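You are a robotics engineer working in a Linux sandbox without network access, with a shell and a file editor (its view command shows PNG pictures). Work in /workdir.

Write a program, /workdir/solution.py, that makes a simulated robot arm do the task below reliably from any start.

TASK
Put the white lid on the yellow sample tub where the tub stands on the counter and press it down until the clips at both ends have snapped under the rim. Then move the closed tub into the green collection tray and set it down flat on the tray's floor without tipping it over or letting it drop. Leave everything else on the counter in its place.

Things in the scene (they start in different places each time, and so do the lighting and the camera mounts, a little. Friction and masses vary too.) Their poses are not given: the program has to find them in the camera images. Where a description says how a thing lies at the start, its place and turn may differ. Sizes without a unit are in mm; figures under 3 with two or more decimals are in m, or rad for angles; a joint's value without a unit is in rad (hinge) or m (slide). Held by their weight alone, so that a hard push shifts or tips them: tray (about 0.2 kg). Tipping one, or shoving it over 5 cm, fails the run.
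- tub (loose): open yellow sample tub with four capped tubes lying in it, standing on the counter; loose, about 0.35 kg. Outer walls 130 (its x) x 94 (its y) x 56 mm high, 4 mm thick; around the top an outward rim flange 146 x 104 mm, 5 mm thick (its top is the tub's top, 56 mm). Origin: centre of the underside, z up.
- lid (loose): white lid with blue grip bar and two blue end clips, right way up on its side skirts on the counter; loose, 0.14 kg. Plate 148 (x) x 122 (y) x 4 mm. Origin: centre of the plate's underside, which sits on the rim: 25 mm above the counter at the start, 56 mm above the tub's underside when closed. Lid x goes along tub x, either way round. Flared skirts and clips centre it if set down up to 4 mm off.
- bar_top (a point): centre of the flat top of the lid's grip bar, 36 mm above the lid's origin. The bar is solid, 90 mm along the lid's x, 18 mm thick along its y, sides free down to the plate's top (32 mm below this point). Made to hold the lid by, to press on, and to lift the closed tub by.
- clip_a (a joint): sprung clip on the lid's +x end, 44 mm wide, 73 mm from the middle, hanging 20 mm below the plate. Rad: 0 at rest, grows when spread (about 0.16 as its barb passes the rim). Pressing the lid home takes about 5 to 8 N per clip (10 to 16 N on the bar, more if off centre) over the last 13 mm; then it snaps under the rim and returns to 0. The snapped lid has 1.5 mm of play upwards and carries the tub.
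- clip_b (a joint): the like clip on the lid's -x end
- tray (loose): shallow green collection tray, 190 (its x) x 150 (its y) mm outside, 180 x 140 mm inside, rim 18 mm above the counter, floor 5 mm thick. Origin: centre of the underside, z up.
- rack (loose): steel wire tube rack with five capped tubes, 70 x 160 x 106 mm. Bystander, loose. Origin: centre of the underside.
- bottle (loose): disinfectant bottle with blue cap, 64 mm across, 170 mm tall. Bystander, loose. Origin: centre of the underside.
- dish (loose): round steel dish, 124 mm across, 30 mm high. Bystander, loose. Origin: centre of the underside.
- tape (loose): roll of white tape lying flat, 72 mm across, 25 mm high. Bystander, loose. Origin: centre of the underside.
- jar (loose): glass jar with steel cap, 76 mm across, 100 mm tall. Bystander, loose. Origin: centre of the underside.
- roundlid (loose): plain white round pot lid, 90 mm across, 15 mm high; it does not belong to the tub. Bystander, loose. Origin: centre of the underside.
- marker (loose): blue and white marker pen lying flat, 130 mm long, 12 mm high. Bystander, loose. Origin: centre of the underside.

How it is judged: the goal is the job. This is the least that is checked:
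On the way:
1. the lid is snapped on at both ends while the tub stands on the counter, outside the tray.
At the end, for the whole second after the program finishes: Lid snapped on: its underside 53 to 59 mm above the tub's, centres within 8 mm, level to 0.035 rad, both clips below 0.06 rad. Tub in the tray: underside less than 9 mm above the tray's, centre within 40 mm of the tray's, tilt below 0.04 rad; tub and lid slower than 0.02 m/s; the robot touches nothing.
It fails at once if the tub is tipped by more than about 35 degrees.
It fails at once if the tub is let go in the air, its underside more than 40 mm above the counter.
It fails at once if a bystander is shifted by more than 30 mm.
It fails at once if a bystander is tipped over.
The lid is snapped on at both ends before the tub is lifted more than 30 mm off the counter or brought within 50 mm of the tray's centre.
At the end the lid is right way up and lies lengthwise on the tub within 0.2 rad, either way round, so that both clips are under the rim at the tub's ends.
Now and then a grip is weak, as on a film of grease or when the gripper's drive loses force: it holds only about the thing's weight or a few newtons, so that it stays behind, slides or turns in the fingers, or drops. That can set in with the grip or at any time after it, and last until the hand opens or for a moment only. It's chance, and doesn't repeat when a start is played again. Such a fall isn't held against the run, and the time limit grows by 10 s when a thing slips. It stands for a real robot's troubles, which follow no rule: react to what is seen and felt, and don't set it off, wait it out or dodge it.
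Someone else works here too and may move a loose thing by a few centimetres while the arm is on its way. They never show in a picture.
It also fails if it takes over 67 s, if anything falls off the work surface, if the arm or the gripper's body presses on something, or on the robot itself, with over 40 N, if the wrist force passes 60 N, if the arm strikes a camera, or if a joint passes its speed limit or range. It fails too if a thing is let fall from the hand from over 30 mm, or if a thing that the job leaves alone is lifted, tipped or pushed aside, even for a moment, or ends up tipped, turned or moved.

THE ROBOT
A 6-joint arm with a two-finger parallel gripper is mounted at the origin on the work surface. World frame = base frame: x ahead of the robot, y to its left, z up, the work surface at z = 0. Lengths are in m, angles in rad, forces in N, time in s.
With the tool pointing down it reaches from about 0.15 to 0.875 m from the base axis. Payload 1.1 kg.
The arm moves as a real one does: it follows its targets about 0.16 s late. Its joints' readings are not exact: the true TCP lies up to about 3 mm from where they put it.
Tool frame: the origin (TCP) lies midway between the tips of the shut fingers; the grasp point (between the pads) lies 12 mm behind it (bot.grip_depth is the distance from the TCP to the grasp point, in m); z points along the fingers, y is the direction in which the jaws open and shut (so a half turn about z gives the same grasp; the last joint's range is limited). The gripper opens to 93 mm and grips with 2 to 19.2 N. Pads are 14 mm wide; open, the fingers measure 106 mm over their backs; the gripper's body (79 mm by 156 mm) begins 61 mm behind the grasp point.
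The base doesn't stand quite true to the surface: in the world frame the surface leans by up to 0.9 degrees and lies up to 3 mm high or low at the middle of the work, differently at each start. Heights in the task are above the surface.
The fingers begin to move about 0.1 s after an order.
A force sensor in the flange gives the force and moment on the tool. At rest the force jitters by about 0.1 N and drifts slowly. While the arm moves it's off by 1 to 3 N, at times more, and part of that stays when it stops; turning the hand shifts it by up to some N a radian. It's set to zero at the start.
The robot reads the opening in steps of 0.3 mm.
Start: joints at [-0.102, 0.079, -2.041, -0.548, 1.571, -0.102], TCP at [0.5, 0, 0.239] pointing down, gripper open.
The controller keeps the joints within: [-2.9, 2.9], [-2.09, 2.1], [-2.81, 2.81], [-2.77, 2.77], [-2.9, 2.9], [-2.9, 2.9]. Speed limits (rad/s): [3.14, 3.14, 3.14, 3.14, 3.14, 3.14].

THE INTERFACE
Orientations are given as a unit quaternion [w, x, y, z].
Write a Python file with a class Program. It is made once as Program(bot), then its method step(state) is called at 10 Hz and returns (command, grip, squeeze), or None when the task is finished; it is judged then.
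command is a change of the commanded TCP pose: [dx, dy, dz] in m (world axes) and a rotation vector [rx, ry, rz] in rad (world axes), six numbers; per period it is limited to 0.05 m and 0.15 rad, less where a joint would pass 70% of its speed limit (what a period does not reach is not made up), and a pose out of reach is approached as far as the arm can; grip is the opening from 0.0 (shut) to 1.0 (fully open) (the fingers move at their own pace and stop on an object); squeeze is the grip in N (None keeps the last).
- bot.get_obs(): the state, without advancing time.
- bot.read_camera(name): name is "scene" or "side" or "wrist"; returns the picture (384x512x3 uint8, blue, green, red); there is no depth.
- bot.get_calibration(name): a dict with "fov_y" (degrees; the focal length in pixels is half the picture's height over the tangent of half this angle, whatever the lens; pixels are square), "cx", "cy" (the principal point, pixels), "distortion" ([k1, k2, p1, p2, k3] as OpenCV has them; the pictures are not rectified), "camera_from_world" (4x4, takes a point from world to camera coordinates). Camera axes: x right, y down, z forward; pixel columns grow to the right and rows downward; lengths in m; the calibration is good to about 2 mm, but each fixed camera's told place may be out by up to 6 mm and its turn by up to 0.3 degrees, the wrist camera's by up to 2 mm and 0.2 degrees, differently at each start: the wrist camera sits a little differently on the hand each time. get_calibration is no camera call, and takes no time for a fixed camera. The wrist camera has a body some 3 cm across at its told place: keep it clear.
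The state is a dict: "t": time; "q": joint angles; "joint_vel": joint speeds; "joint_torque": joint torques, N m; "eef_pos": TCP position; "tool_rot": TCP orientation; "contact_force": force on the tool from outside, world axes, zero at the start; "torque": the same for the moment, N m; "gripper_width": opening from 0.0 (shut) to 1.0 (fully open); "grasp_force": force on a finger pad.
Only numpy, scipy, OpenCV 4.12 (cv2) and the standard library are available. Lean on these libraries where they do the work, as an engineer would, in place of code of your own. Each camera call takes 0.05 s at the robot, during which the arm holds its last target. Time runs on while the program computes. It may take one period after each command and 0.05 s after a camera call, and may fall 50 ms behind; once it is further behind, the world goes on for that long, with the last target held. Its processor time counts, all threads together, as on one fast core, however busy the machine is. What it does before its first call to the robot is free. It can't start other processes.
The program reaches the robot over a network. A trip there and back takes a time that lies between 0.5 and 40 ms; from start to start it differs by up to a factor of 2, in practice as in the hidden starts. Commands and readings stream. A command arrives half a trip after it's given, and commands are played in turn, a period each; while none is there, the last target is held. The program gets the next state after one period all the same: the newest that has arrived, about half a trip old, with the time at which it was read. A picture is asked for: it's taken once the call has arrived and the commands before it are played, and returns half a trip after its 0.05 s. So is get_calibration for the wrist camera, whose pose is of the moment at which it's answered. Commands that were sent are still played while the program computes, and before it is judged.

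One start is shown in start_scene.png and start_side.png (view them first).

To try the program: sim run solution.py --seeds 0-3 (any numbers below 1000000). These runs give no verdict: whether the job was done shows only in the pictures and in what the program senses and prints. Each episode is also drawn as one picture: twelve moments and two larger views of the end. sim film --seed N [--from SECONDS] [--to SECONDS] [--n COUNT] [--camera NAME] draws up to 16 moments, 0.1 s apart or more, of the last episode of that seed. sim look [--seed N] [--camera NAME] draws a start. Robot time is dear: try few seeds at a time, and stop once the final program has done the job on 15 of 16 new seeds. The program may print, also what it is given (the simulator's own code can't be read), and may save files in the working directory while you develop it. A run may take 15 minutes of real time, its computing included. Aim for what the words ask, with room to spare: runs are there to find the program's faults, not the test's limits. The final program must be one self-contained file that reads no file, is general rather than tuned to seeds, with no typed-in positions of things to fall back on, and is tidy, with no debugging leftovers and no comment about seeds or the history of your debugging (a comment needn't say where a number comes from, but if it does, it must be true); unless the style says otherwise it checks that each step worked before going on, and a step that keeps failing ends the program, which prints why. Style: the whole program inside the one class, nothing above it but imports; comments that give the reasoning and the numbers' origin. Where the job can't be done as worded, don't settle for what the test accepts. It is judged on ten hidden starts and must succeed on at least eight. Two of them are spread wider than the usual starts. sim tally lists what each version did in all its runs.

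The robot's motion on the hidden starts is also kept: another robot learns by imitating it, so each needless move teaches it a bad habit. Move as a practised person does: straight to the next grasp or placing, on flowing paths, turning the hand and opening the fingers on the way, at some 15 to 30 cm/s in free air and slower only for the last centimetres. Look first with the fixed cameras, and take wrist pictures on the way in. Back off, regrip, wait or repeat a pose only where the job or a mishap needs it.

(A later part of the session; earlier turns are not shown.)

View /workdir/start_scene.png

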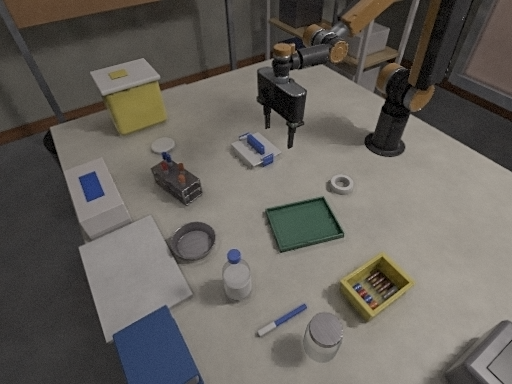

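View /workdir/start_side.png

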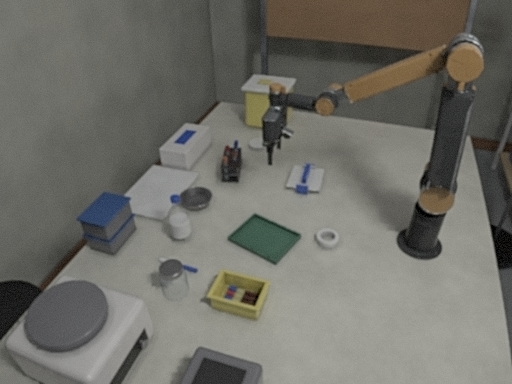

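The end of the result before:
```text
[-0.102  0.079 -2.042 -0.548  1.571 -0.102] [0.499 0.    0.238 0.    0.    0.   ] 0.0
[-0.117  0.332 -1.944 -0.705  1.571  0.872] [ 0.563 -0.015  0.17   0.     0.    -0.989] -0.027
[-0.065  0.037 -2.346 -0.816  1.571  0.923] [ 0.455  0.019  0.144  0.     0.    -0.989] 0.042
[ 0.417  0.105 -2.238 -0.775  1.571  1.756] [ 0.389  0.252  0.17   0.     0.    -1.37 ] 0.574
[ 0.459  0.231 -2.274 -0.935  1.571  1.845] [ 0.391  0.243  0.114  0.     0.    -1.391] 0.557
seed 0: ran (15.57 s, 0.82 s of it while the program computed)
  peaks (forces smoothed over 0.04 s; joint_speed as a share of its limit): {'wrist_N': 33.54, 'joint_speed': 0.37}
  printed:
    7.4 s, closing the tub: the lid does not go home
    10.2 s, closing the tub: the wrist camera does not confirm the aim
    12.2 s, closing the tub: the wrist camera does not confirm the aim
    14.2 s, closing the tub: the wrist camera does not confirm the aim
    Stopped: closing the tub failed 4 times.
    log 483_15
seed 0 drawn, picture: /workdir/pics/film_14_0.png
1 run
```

```bash
cd /workdir; python3 dev/show.py 483_15 s 0 10.3
```

View /workdir/pics/e.png

```text
0.01 cmd [498.8   0.6 232.8   0.3   2.4 -36. ] act [499.4   0.1 237.6] v 0 Fz 0.1 w 93.1 g 0.0 q6 -0.10 
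0.12   FIT lid ['scene', 'side'] pose [ 483.3   15.2   27.3    0.     0.  2166.3] d [   6.4    7.4    2.3    0.     0.  -189.9] err [ 2.   3.1  3.1  0.   0.  42.8] m 1.34
0.12   FIT lid ['scene', 'side'] pose [ 473.3   38.6   33.7    0.     0.  2100.8] d [ 10.1 -14.8   8.7   0.    0.  137.4] err [ 1.9  2.9  3.   0.   0.  41. ] m 1.05
0.12   FIT lid ['scene', 'side'] pose [ 471.4   41.9   33.4    0.     0.  2089.5] d [ 28.3 -34.6   8.4   0.    0.  126. ] err [ 1.9  2.9  3.   0.   0.  41.7] m 1.04
0.12   FIT tub ['scene', 'side'] pose [ 388.7  241.     7.2    0.     0.  1757. ] d [  1.8   3.6   7.2   0.    0.  186.2] err [ 1.3  1.7  2.1  0.   0.  23.5] m 1.30
0.12   FIT tub ['scene', 'side'] pose [ 388.7  241.1    7.3    0.     0.  1759.4] d [  -1.1  -11.3    7.3    0.     0.  -204.1] err [ 1.3  1.7  2.1  0.   0.  23.5] m 1.30
0.12   FIT tray ['scene', 'side'] pose [ 384.1 -429.5   -1.6    0.     0.  2661.1] d [ -2.8   0.3  -1.6   0.    0.  -87.8] err [ 2.7  6.3  3.9  0.   0.  41.5] m 1.61
0.12   FIT tray ['scene', 'side'] pose [ 384.1 -428.5   -1.2    0.     0.  2653.8] d [ -1.4 -14.3  -1.2   0.    0.  -95.1] err [ 2.8  6.3  3.9  0.   0.  41.3] m 1.61
0.12   FIT bottle ['scene', 'side'] pose [743.  192.8   1.9   0.    0.  267.1] d [  -3.2   -5.3    1.9    0.     0.  -125.6] err [  1.8   2.8   3.3   0.    0.  167.4] m 1.22
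0.12   FIT bottle ['scene', 'side'] pose [742.9 193.    1.4   0.    0.  970.8] d [  2.4   3.9   1.4   0.    0.  185.4] err [  1.8   2.9   3.4   0.    0.  146.9] m 1.21
0.40 cmd [ 497.6    1.8  223.3    0.2    2.2 -108. ] act [499.4   0.1 237.6] v 0 Fz 0.1 w 93.1 g 0.0 q6 -0.10 
0.50 cmd [ 495.8    3.4  209.     0.2    1.9 -216. ] act [500.    0.  236.6] v 0 Fz 0.5 w 76.9 g 0.0 q6 -0.08 
0.60 cmd [ 494.     5.2  194.1    0.2    1.6 -328. ] act [499.2   0.6 230.1] v 0 Fz 0.4 w 62.5 g 0.0 q6 -0.03 
0.70 cmd [ 492.1    6.9  179.3    0.1    1.4 -440. ] act [497.9   1.9 218.8] v 0 Fz 0.3 w 60.6 g 0.0 q6 0.06 
0.80 cmd [ 490.3    8.6  164.4    0.1    1.1 -552. ] act [496.1   3.5 204.7] v 0 Fz -0.4 w 60.4 g 0.0 q6 0.17 
0.90 cmd [ 490.6   10.2  148.9    0.1    0.8 -664. ] act [494.3   5.3 189.9] v 0 Fz -0.2 w 60.4 g 0.0 q6 0.28 
0.96   FIT lid ['wrist'] pose [ 486.8   15.    25.7    0.     0.  2161.9] d [ 3.5 -0.2 -1.6  0.   0.  -4.4] err [0.3 0.2 0.9 0.  0.  5.4] m 0.72
1.06 cmd [ 489.8   11.7  135.3    0.1    0.5 -764.1] act [491.2   7.7 169.1] v 0 Fz -0.2 w 60.4 g 0.0 q6 0.43 
1.16 cmd [ 488.6   13.1  122.1    0.     0.3 -853.6] act [491.8   8.8 159. ] v 0 Fz 0.5 w 60.4 g 0.0 q6 0.52 
1.26 cmd [ 487.2   14.4  104.6    0.     0.1 -936.4] act [491.3  10.3 145.4] v 0 Fz 0.2 w 60.4 g 0.0 q6 0.62 
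1.32   FIT lid ['wrist'] pose [ 486.2   15.2   24.4    0.     0.  2151.9] d [-0.6  0.2 -1.3  0.   0.  -9.9] err [0.2 0.2 0.6 0.  0.  4.3] m 0.74
1.43 cmd [ 486.5   14.9   87.     0.     0.  -973.3] act [489.3  12.3 125.8] v 0 Fz -0.9 w 60.4 g 0.0 q6 0.75 
1.52 cmd [ 486.2   15.1   72.5    0.     0.  -980.4] act [489.6  13.1 115.6] v 0 Fz 1.1 w 60.4 g 0.0 q6 0.82 
1.58   FIT lid ['wrist'] pose [ 486.    15.2   25.     0.     0.  2159.1] d [-0.3 -0.   0.7  0.   0.   7.2] err [0.1 0.2 0.4 0.  0.  3.5] m 0.74
1.68 cmd [ 486.    15.1   60.4    0.     0.  -982. ] act [487.2  14.3  92.3] v 0 Fz -0.5 w 60.4 g 0.0 q6 0.88 
1.78 cmd [ 486.    15.2   50.6    0.     0.  -982.4] act [487.7  14.5  82.1] v 0 Fz 0.2 w 60.4 g 0.0 q6 0.90 
1.88 cmd [ 486.    15.2   43.4    0.     0.  -982.4] act [487.4  14.6  69.6] v 0 Fz -0.4 w 60.4 g 0.0 q6 0.91 
1.98 cmd [ 486.    15.2   38.6    0.     0.  -982.5] act [487.   14.6  58.4] v 0 Fz -0.2 w 60.4 g 0.0 q6 0.91 
2.08 cmd [ 486.    15.2   36.4    0.     0.  -982.5] act [486.8  14.7  49.5] v 0 Fz -0.1 w 60.4 g 0.0 q6 0.91 
2.18 cmd [ 486.    15.2   36.     0.     0.  -982.5] act [486.7  14.8  43.1] v 0 Fz -0.2 w 60.4 g 0.0 q6 0.91 
2.28 cmd [ 486.    15.2   36.     0.     0.  -982.5] act [486.6  15.   39.3] v 0 Fz 0.1 w 60.4 g 0.0 q6 0.91 
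2.38 cmd [ 486.    15.2   36.     0.     0.  -982.5] act [486.7  15.   37.7] v 0 Fz -0.6 w 60.4 g 0.0 q6 0.91 
2.50   FIT tub ['scene', 'side'] pose [ 388.6  240.9    7.4    0.     0.  1751.2] d [  1.8   3.6   7.4   0.    0.  180.4] err [ 1.3  1.7  2.1  0.   0.  23.5] m 1.29
2.50   FIT tub ['scene', 'side'] pose [ 388.7  241.1    7.5    0.     0.  1758.8] d [  -1.2  -11.2    7.5    0.     0.  -204.7] err [ 1.3  1.7  2.1  0.   0.  23.5] m 1.28
2.60 cmd [ 486.    15.2   36.     0.     0.  -982.5] act [486.9  15.1  37.4] v 0 Fz 0.4 w 17.9 g 19.2 q6 0.91 
2.70 cmd [ 486.    15.2   45.     0.     0.  -982.5] act [486.9  15.1  37.4] v 0 Fz 0.1 w 17.9 g 19.2 q6 0.91 [-239.8  -54.6  -40.2    0.6   16.4  409.6]
2.77   FIT lid ['wrist'] pose [ -0.6  -1.5 -14.2   0.   19.6   1.7] d [-0.6 -1.5 -3.2  0.  19.6  1.7] err [ 0.3  0.2  1.3  0.  14.8  3.3] m 0.80
2.87 cmd [ 486.    15.2   63.     0.    -0.  -982.5] act [486.8  15.1  37.3] v 0 Fz 1.1 w 17.9 g 19.2 q6 0.91 
2.97 cmd [ 486.    15.2   90.     0.    -0.  -982.5] act [485.   15.2  39.7] v 0 Fz -2.2 w 17.9 g 19.2 q6 0.91 
3.07 cmd [ 485.9   15.4  114.     0.    -0.  -982.9] act [484.2  15.3  51.8] v 0 Fz -2.3 w 17.9 g 19.2 q6 0.91 
3.17 cmd [ 485.1   17.3  135.5    0.    -0.2 -986. ] act [484.1  15.3  72.5] v 0 Fz -3.0 w 17.9 g 19.2 q6 0.91 
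3.27 cmd [ 481.9   25.2  152.1    0.    -0.8 -999.3] act [485.   15.4  97.5] v 0 Fz -0.7 w 17.9 g 19.2 q6 0.91 
3.37 cmd [  474.     44.7   159.9     0.     -2.4 -1032.1] act [484.9  16.5 120.6] v 0 Fz -1.5 w 17.9 g 19.2 q6 0.92 
3.47 cmd [  463.4    70.6   161.1     0.     -4.5 -1075.7] act [483.   21.4 140. ] v 0 Fz -1.1 w 17.9 g 19.2 q6 0.94 
3.57 cmd [  452.9    96.5   161.2     0.     -6.5 -1119.3] act [478.6  34.4 153.5] v 0 Fz -0.9 w 17.9 g 19.2 q6 0.99 
3.67 cmd [  442.3   122.4   161.2     0.     -8.6 -1163. ] act [470.5  55.7 159.6] v 0 Fz -1.3 w 17.9 g 19.2 q6 1.07 
3.77 cmd [  431.7   148.4   161.2     0.    -10.7 -1206.6] act [460.1  80.7 160.9] v 0 Fz -0.9 w 17.9 g 19.2 q6 1.16 
3.87 cmd [  421.9   172.5   161.2     0.    -12.7 -1247.3] act [449.4 106.5 161. ] v 0 Fz -2.1 w 17.9 g 19.2 q6 1.26 
3.97 cmd [  413.    194.4   161.1     0.    -14.4 -1284. ] act [438.9 132.3 161. ] v 0 Fz -2.2 w 17.9 g 19.2 q6 1.37 
4.07 cmd [  405.1   213.9   160.9     0.    -16.  -1317. ] act [428.7 157.3 161.1] v 0 Fz 0.0 w 17.9 g 19.2 q6 1.47 
4.17 cmd [  398.    231.    159.6     0.    -17.4 -1346.5] act [419.  180.3 161. ] v 0 Fz -1.6 w 17.9 g 19.2 q6 1.56 
4.27 cmd [  392.1   244.6   154.      0.    -18.6 -1372.2] act [409.7 200.9 161. ] v 0 Fz -1.1 w 17.9 g 19.2 q6 1.65 
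4.37 cmd [  389.1   249.2   139.8     0.    -18.7 -1387.3] act [402.1 219.4 160.5] v 0 Fz -1.6 w 17.9 g 19.2 q6 1.72 
4.42   FIT lid ['wrist'] pose [ -0.8  -1.2 -14.8   0.   18.5   1.6] d [-0.1  0.3 -0.6  0.  -1.  -0.1] err [ 0.3  0.2  1.3  0.  14.8  3.3] m 0.76
4.42   FIT tub ['wrist'] pose [ 388.6  240.9    7.4    0.     0.  1751.2] d [0. 0. 0. 0. 0. 0.] err [ 20.  20.   4.   0.   0. 200.] m 0.00
4.53 cmd [  388.9   247.4   126.4     0.    -18.6 -1390.7] act [392.8 240.1 155.1] v 0 Fz -1.5 w 17.9 g 19.2 q6 1.81 
4.62 cmd [  392.4   245.1   115.9     0.    -17.2 -1400.9] act [391.7 246.3 148.7] v 0 Fz -0.5 w 17.9 g 19.2 q6 1.84 
4.68   FIT lid ['wrist'] pose [ -0.8  -1.2 -15.    0.   16.3   1.6] d [-0.  -0.  -0.2  0.  -2.3 -0.1] err [ 0.3  0.2  1.3  0.  15.2  3.3] m 0.75
4.68   FIT tub ['wrist'] pose [ 393.9  241.     7.8    0.     0.  1735.6] d [  5.4   0.    0.4   0.    0.  -15.6] err [ 1.6  0.5  3.8  0.   0.  10.6] m 0.53
4.78 cmd [  393.9   243.1   107.6     0.    -16.7 -1404.9] act [388.9 247.1 130.4] v 0 Fz -2.0 w 17.9 g 19.2 q6 1.85 
4.88 cmd [  394.7   241.8   101.7     0.    -16.4 -1406.5] act [391.2 246.7 123.1] v 0 Fz -0.6 w 17.9 g 19.2 q6 1.85 
4.98 cmd [  395.    240.9    98.1     0.    -16.4 -1407.1] act [393.3 244.7 114.1] v 0 Fz -1.0 w 17.9 g 19.2 q6 1.86 
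5.08 cmd [  395.2   240.7    96.8     0.    -16.3 -1407.4] act [394.5 242.7 106.4] v 0 Fz -1.9 w 17.9 g 19.2 q6 1.85 
5.18 cmd [  395.2   240.7    94.8     0.    -16.3 -1407.4] act [395.2 241.4 101.4] v 0 Fz -1.5 w 17.9 g 19.2 q6 1.85 [ 0.7 -0.1 22.6 -1.3 -3.3  0.7]
5.28 cmd [  395.2   240.7    92.8     0.    -16.3 -1407.4] act [395.6 240.8  98.9] v 0 Fz -1.4 w 17.9 g 19.2 q6 1.85 [ 0.1 -0.4 20.  -0.8 -3.   0.1]
5.38 cmd [  395.2   240.7    90.8     0.    -16.3 -1407.4] act [395.9 240.7  97.2] v 0 Fz -0.9 w 17.9 g 19.2 q6 1.85 [-0.1 -0.7 18.3  0.3 -2.6  0. ]
5.48 cmd [  395.2   240.7    88.8     0.    -16.3 -1407.4] act [395.9 240.7  95.2] v 0 Fz -1.2 w 17.9 g 19.2 q6 1.85 [-0.1 -0.7 16.4  0.3 -2.5  0.1]
5.58 cmd [  395.2   240.7    86.8     0.    -16.3 -1407.4] act [395.9 240.7  93.2] v 0 Fz -1.1 w 17.9 g 19.2 q6 1.85 [-0.1 -0.6 14.3  0.1 -2.5  0.2]
5.68 cmd [  395.2   240.7    84.8     0.    -16.3 -1407.4] act [395.8 240.6  91.1] v 0 Fz -0.8 w 17.9 g 19.2 q6 1.85 [-0.2 -0.6 12.2 -0.  -2.6  0.2]
5.78 cmd [  395.2   240.7    82.8     0.    -16.3 -1407.4] act [395.8 240.6  89. ] v 0 Fz -1.0 w 17.9 g 19.2 q6 1.85 [-0.2 -0.6 10.2 -0.2 -2.6  0.1]
5.88 cmd [  395.2   240.7    80.8     0.    -16.3 -1407.4] act [395.8 240.7  87. ] v 0 Fz -0.5 w 17.9 g 19.2 q6 1.85 [-0.  -0.6  8.2 -0.2 -2.1  0.2]
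5.98 cmd [  395.2   240.7    78.9     0.    -16.3 -1407.4] act [396.  240.9  85.2] v 0 Fz -0.1 w 17.9 g 19.2 q6 1.85 [ 0.1 -0.8  6.4  0.3 -1.4  0.2]
6.08 cmd [  395.2   240.7    76.9     0.    -16.3 -1407.4] act [396.1 241.   83.3] v 0 Fz -0.5 w 17.9 g 19.2 q6 1.85 [ 0.2 -0.9  4.5  0.5 -1.2  0.3]
6.18 cmd [  395.2   240.7    75.1     0.    -16.3 -1407.4] act [396.2 241.   81.4] v 0 Fz 1.5 w 17.9 g 19.2 q6 1.85 [ 0.2 -1.   2.6  1.  -1.2  0.2]
6.28 cmd [  395.2   240.7    73.5     0.    -16.3 -1407.4] act [396.3 241.1  79.7] v 0 Fz 3.4 w 17.9 g 19.2 q6 1.85 [ 0.2 -1.2  0.8  1.6 -1.1  0.5]
6.38 cmd [  395.2   240.7    71.7     0.    -16.3 -1407.4] act [396.3 240.9  77.8] v 0 Fz 1.9 w 17.9 g 19.2 q6 1.85 [-0.  -1.2 -1.1  1.5 -2.1  0.5]
6.48 cmd [  395.2   240.7    69.9     0.    -16.3 -1407.4] act [396.2 240.6  75.7] v 0 Fz 0.9 w 17.9 g 19.2 q6 1.85 [-0.3 -1.  -3.1  1.  -3.4  0.4]
6.58 cmd [  395.2   240.7    68.      0.    -16.3 -1407.4] act [395.7 240.3  73.5] v 0 Fz 0.7 w 17.9 g 19.2 q6 1.85 [-0.5 -0.4 -5.4 -0.7 -3.8  0.4]
6.68 cmd [  395.2   240.7    66.3     0.    -16.3 -1407.4] act [395.5 240.   71.4] v 0 Fz 3.1 w 17.9 g 19.2 q6 1.85 [-0.7 -0.1 -7.4 -1.5 -4.   0.1]
6.78 cmd [  395.2   240.7    65.4     0.    -16.3 -1407.4] act [396.1 240.6  70.4] v 0 Fz 9.8 w 17.9 g 19.2 q6 1.85 [-0.3 -0.9 -8.5  1.1 -2.1 -0. ]
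6.88 cmd [  395.2   240.7    64.6     0.    -16.3 -1407.4] act [397.2 241.1  70.4] v 0 Fz 20.0 w 17.9 g 19.3 q6 1.85 [ 0.8 -2.8 -8.2  8.7 17.4  2.2]
6.94   FIT lid ['wrist'] pose [ -1.2  -1.2 -14.6   0.   33.6   3.6] d [-0.5  0.   0.4  0.  17.4  2. ] err [ 0.3  0.2  1.3  0.  15.5  3.4] m 0.75
7.04 cmd [  395.2   240.7    64.      0.    -16.3 -1407.4] act [398.5 241.7  70.3] v 0 Fz 24.5 w 17.9 g 19.3 q6 1.85 [ 1.  -3.5 -8.2 11.2 18.   2.3]
7.14 cmd [  395.2   240.7    63.5     0.    -16.3 -1407.4] act [399.  241.9  70.3] v 0 Fz 26.9 w 17.9 g 19.3 q6 1.85 [ 1.1 -4.1 -8.3 13.1 18.6  2.3]
7.24 cmd [  395.2   240.7    63.      0.    -16.3 -1407.4] act [399.5 242.2  70.3] v 0 Fz 29.3 w 17.9 g 19.4 q6 1.85 [ 1.3 -4.7 -8.3 15.2 19.1  2.3]
7.34 cmd [  395.2   240.7    72.      0.    -16.3 -1407.4] act [400.  242.4  70.2] v 0 Fz 31.2 w 17.9 g 19.4 q6 1.85 [ 1.6 -5.4 -7.3 17.8 29.6  3.8]
7.40   FIT lid ['wrist'] pose [ -1.3  -1.3 -13.7   0.   43.5   4.8] d [-0.1 -0.1  1.   0.   9.8  1.2] err [ 0.2  0.3  1.4  0.  15.1  3.4] m 0.75
7.50 cmd [  395.2   240.7    90.      0.    -16.4 -1407.4] act [400.5 242.6  70.2] v 0 Fz 30.9 w 17.9 g 19.3 q6 1.85 
7.60 cmd [  395.1   240.9   104.9     0.    -16.7 -1407.4] act [397.8 241.4  70.4] v 0 Fz -0.5 w 17.9 g 19.1 q6 1.85 
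7.70 cmd [  395.    241.5   117.3     0.    -17.7 -1407.6] act [393.2 239.2  77.3] v 0 Fz -6.8 w 17.9 g 19.1 q6 1.85 
7.80 cmd [  394.8   242.7   127.6     0.1   -15.9 -1408.4] act [392.7 238.9  91.7] v 0 Fz -4.7 w 17.9 g 19.2 q6 1.85 
7.86   FIT lid ['wrist'] pose [ -1.2  -1.3 -14.4   0.   37.1   5.8] d [ 0.1  0.  -0.8  0.  -6.4  1. ] err [ 0.3  0.2  1.3  0.  15.6  3.4] m 0.74
7.86   FIT tub ['wrist'] pose [ 409.2  240.8    9.3    0.     0.  1734.8] d [15.2 -0.2  1.5  0.   0.  -0.8] err [1.8 0.6 3.5 0.  0.  8.9] m 0.00
7.96 cmd [  394.6   244.4   135.      0.1   -17.7 -1409. ] act [393.9 239.6 111.4] v 0 Fz -4.4 w 17.9 g 19.2 q6 1.85 
8.06 cmd [  394.2   246.8   139.3     0.1   -22.3 -1409.8] act [393.7 240.3 119.4] v 0 Fz -5.7 w 17.9 g 19.2 q6 1.85 
8.16 cmd [  393.9   248.9   133.8     0.2   -31.9 -1411.1] act [394.4 242.4 129. ] v 0 Fz -4.6 w 17.9 g 19.2 q6 1.86 
8.26 cmd [  394.3   246.7   120.6     0.2   -35.6 -1411.6] act [394.9 245.  136.1] v 0 Fz -4.0 w 17.9 g 19.2 q6 1.86 
8.36 cmd [  392.    243.5   124.7     0.2   -35.7 -1459.6] act [395.  247.5 137. ] v 0 Fz -3.5 w 17.9 g 19.2 q6 1.87 
8.42   FIT lid ['wrist'] pose [ -1.2  -1.3 -14.2   0.   37.3   5.9] d [ 0.  -0.   0.2  0.   0.2  0.1] err [ 0.3  0.3  1.4  0.  15.7  3.4] m 0.74
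8.42   FIT tub ['wrist'] pose [ 399.6  244.1    8.     0.     0.  1654.2] d [  5.6   3.2   0.2   0.    0.  -81.4] err [ 2.9  0.8  4.   0.   0.  19.9] m 0.00
8.53   FIT tub ['scene', 'side'] pose [ 386.1  229.8   22.4    0.     0.  1565.6] d [  -5.9  -52.6   22.4    0.     0.  -397.9] err [ 1.9  3.   3.2  0.   0.  37.7] m 0.87
8.53   FIT tub ['scene', 'side'] pose [ 286.6 -244.7  -10.1    0.     0.  1520.6] d [ -4.6 -18.4 -10.1   0.    0.  -50.2] err [ 2.1  4.5  3.   0.   0.  41.4] m 0.30
8.53   FIT tub ['scene', 'side'] pose [  -7.  -442.    -6.3    0.     0.    59.1] d [-11.2 -21.   -6.3   0.    0.   59.1] err [ 3.1  5.9  3.5  0.   0.  61.1] m 0.29
8.68 cmd [  389.8   240.3   128.7     0.2   -35.7 -1507.6] act [394.6 246.9 121.6] v 0 Fz -4.3 w 17.9 g 19.2 q6 1.88 
8.78 cmd [  387.7   237.4   132.5     0.2   -35.7 -1552.1] act [393.3 245.4 122.7] v 0 Fz -5.2 w 17.9 g 19.2 q6 1.90 
8.88 cmd [  386.9   236.2   134.      0.2   -35.7 -1569.9] act [391.4 242.6 126.4] v 0 Fz -5.7 w 17.9 g 19.2 q6 1.94 
8.97 cmd [  386.6   235.7   134.6     0.2   -35.7 -1577. ] act [389.6 239.6 130.5] v 0 Fz -3.9 w 17.9 g 19.2 q6 1.98 
9.07 cmd [  386.4   235.5   135.1     0.2   -33.6 -1579.5] act [388.3 237.6 133.4] v 0 Fz -4.3 w 17.9 g 19.2 q6 2.00 
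9.13   FIT lid ['wrist'] pose [ -1.2  -1.2 -14.7   0.   33.7   5.3] d [ 0.   0.1 -0.4  0.  -3.5 -0.5] err [ 0.3  0.2  1.3  0.  15.5  3.4] m 0.73
9.13   FIT tub ['wrist'] pose [ 385.4  232.9   22.6    0.     0.  1507.5] d [ -0.7   3.1   0.1   0.    0.  -58. ] err [ 2.9  0.7  4.   0.   0.  17.2] m 0.00
9.25   FIT tub ['scene', 'side'] pose [ 276.3 -273.9   -8.7    0.     0.  1515.3] d [ -4.5 -16.5  -8.7   0.    0.  -55.5] err [ 2.1  4.7  3.1  0.   0.  42.4] m 0.31
9.25   FIT tub ['scene', 'side'] pose [ 379.6  218.3   27.4    0.     0.  1495.4] d [ -13.1  -46.4   27.4    0.     0.  -468.1] err [ 1.9  3.1  3.1  0.   0.  37.6] m 0.73
9.25   FIT tub ['scene', 'side'] pose [ -11.8 -448.1   -6.2    0.     0.    73.6] d [-13.3 -23.   -6.2   0.    0.   73.6] err [ 3.2  5.9  3.5  0.   0.  61.3] m 0.31
9.41 cmd [  386.3   235.4   135.3     0.2   -32.5 -1580.2] act [387.2 235.7 135.3] v 0 Fz -4.4 w 17.9 g 19.2 q6 2.03 
9.47   FIT lid ['wrist'] pose [ -1.2  -1.2 -14.6   0.   33.2   4.9] d [-0.   0.   0.   0.  -0.5 -0.5] err [ 0.3  0.2  1.3  0.  15.5  3.4] m 0.73
9.47   FIT tub ['wrist'] pose [ 385.7  231.1   22.6    0.     0.  1485.1] d [ -0.4   1.3   0.1   0.    0.  -80.5] err [ 2.7  0.7  4.   0.   0.  16.4] m 0.00
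9.57   FIT tub ['scene', 'side'] pose [ 274.6 -275.9   -8.8    0.     0.  1506.5] d [ -6.  -16.3  -8.8   0.    0.  -64.3] err [ 2.2  4.7  3.1  0.   0.  42.9] m 0.31
9.57   FIT tub ['scene', 'side'] pose [ 379.3  217.    27.3    0.     0.  1495.3] d [ -13.   -46.2   27.3    0.     0.  -468.1] err [ 1.9  3.   3.1  0.   0.  38.2] m 0.68
9.68 cmd [  386.3   235.4   135.3     0.2   -32.  -1580.4] act [387.1 235.4 136. ] v 0 Fz -4.6 w 17.9 g 19.2 q6 2.03 
9.74   FIT lid ['wrist'] pose [ -1.2  -1.2 -14.6   0.   33.2   4.7] d [-0.   0.   0.   0.   0.  -0.1] err [ 0.3  0.2  1.3  0.  15.4  3.4] m 0.72
9.74   FIT tub ['wrist'] pose [ 385.4  231.7   22.5    0.     0.  1482.7] d [ -0.7   1.9   0.1   0.    0.  -82.9] err [ 3.2  0.9  4.   0.   0.  21.5] m 0.00
9.85   FIT tub ['scene', 'side'] pose [ 275.1 -275.8   -7.7    0.     0.  1513. ] d [ -4.7 -14.5  -7.7   0.    0.  -57.8] err [ 2.2  4.7  3.   0.   0.  42.2] m 0.30
9.85   FIT tub ['scene', 'side'] pose [ -11.9 -446.7   -6.1    0.     0.    82.2] d [-13.  -20.8  -6.1   0.    0.   82.2] err [ 3.2  5.9  3.5  0.   0.  61.3] m 0.31
9.85   FIT tub ['scene', 'side'] pose [ 378.2  216.8   28.3    0.     0.  1519.9] d [ -14.5  -46.4   28.3    0.     0.  -443.6] err [ 1.9  3.1  3.1  0.   0.  37.8] m 0.71
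10.00 cmd [  386.4   236.6   144.3     0.1   -31.5 -1580.3] act [386.9 235.3 136.2] v 0 Fz -4.5 w 17.9 g 19.2 q6 2.03 [ 6.1  0.4 42.9 -0.5 -3.7  0.1]
10.06   FIT lid ['wrist'] pose [ -1.2  -1.2 -14.8   0.   31.1   4.6] d [ 0.   0.  -0.3  0.  -2.1 -0.2] err [ 0.3  0.2  1.3  0.  15.5  3.4] m 0.72
10.06   FIT tub ['wrist'] pose [ 385.7  230.9   22.6    0.     0.  1482.6] d [ -0.4   1.1   0.1   0.    0.  -83. ] err [ 2.5  0.7  4.   0.   0.  16.3] m 0.00
10.17   FIT tub ['scene', 'side'] pose [ 275.2 -277.7   -8.2    0.     0.  1523.5] d [ -4.8 -14.8  -8.2   0.    0.  -47.3] err [ 2.2  4.7  3.1  0.   0.  42.7] m 0.30
10.17   FIT tub ['scene', 'side'] pose [ 378.5  217.2   28.3    0.     0.  1505.3] d [ -13.7  -45.6   28.3    0.     0.  -458.2] err [ 1.9  3.1  3.1  0.   0.  37.9] m 0.70
10.17   FIT tub ['scene', 'side'] pose [ -12.4 -447.2   -6.     0.     0.    84. ] d [-14.  -22.4  -6.    0.    0.   84. ] err [ 3.3  5.9  3.5  0.   0.  62.1] m 0.31
10.28   FIT lid ['wrist'] pose [ -1.2  -1.1 -14.9   0.   30.5   4.3] d [ 0.   0.  -0.1  0.  -0.7 -0.2] err [ 0.3  0.2  1.3  0.  15.5  3.4] m 0.71
10.28   FIT tub ['wrist'] pose [ 385.7  230.9   22.6    0.     0.  1483. ] d [ -0.4   1.1   0.1   0.    0.  -82.6] err [ 2.5  0.7  4.   0.   0.  16.3] m 0.00
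```

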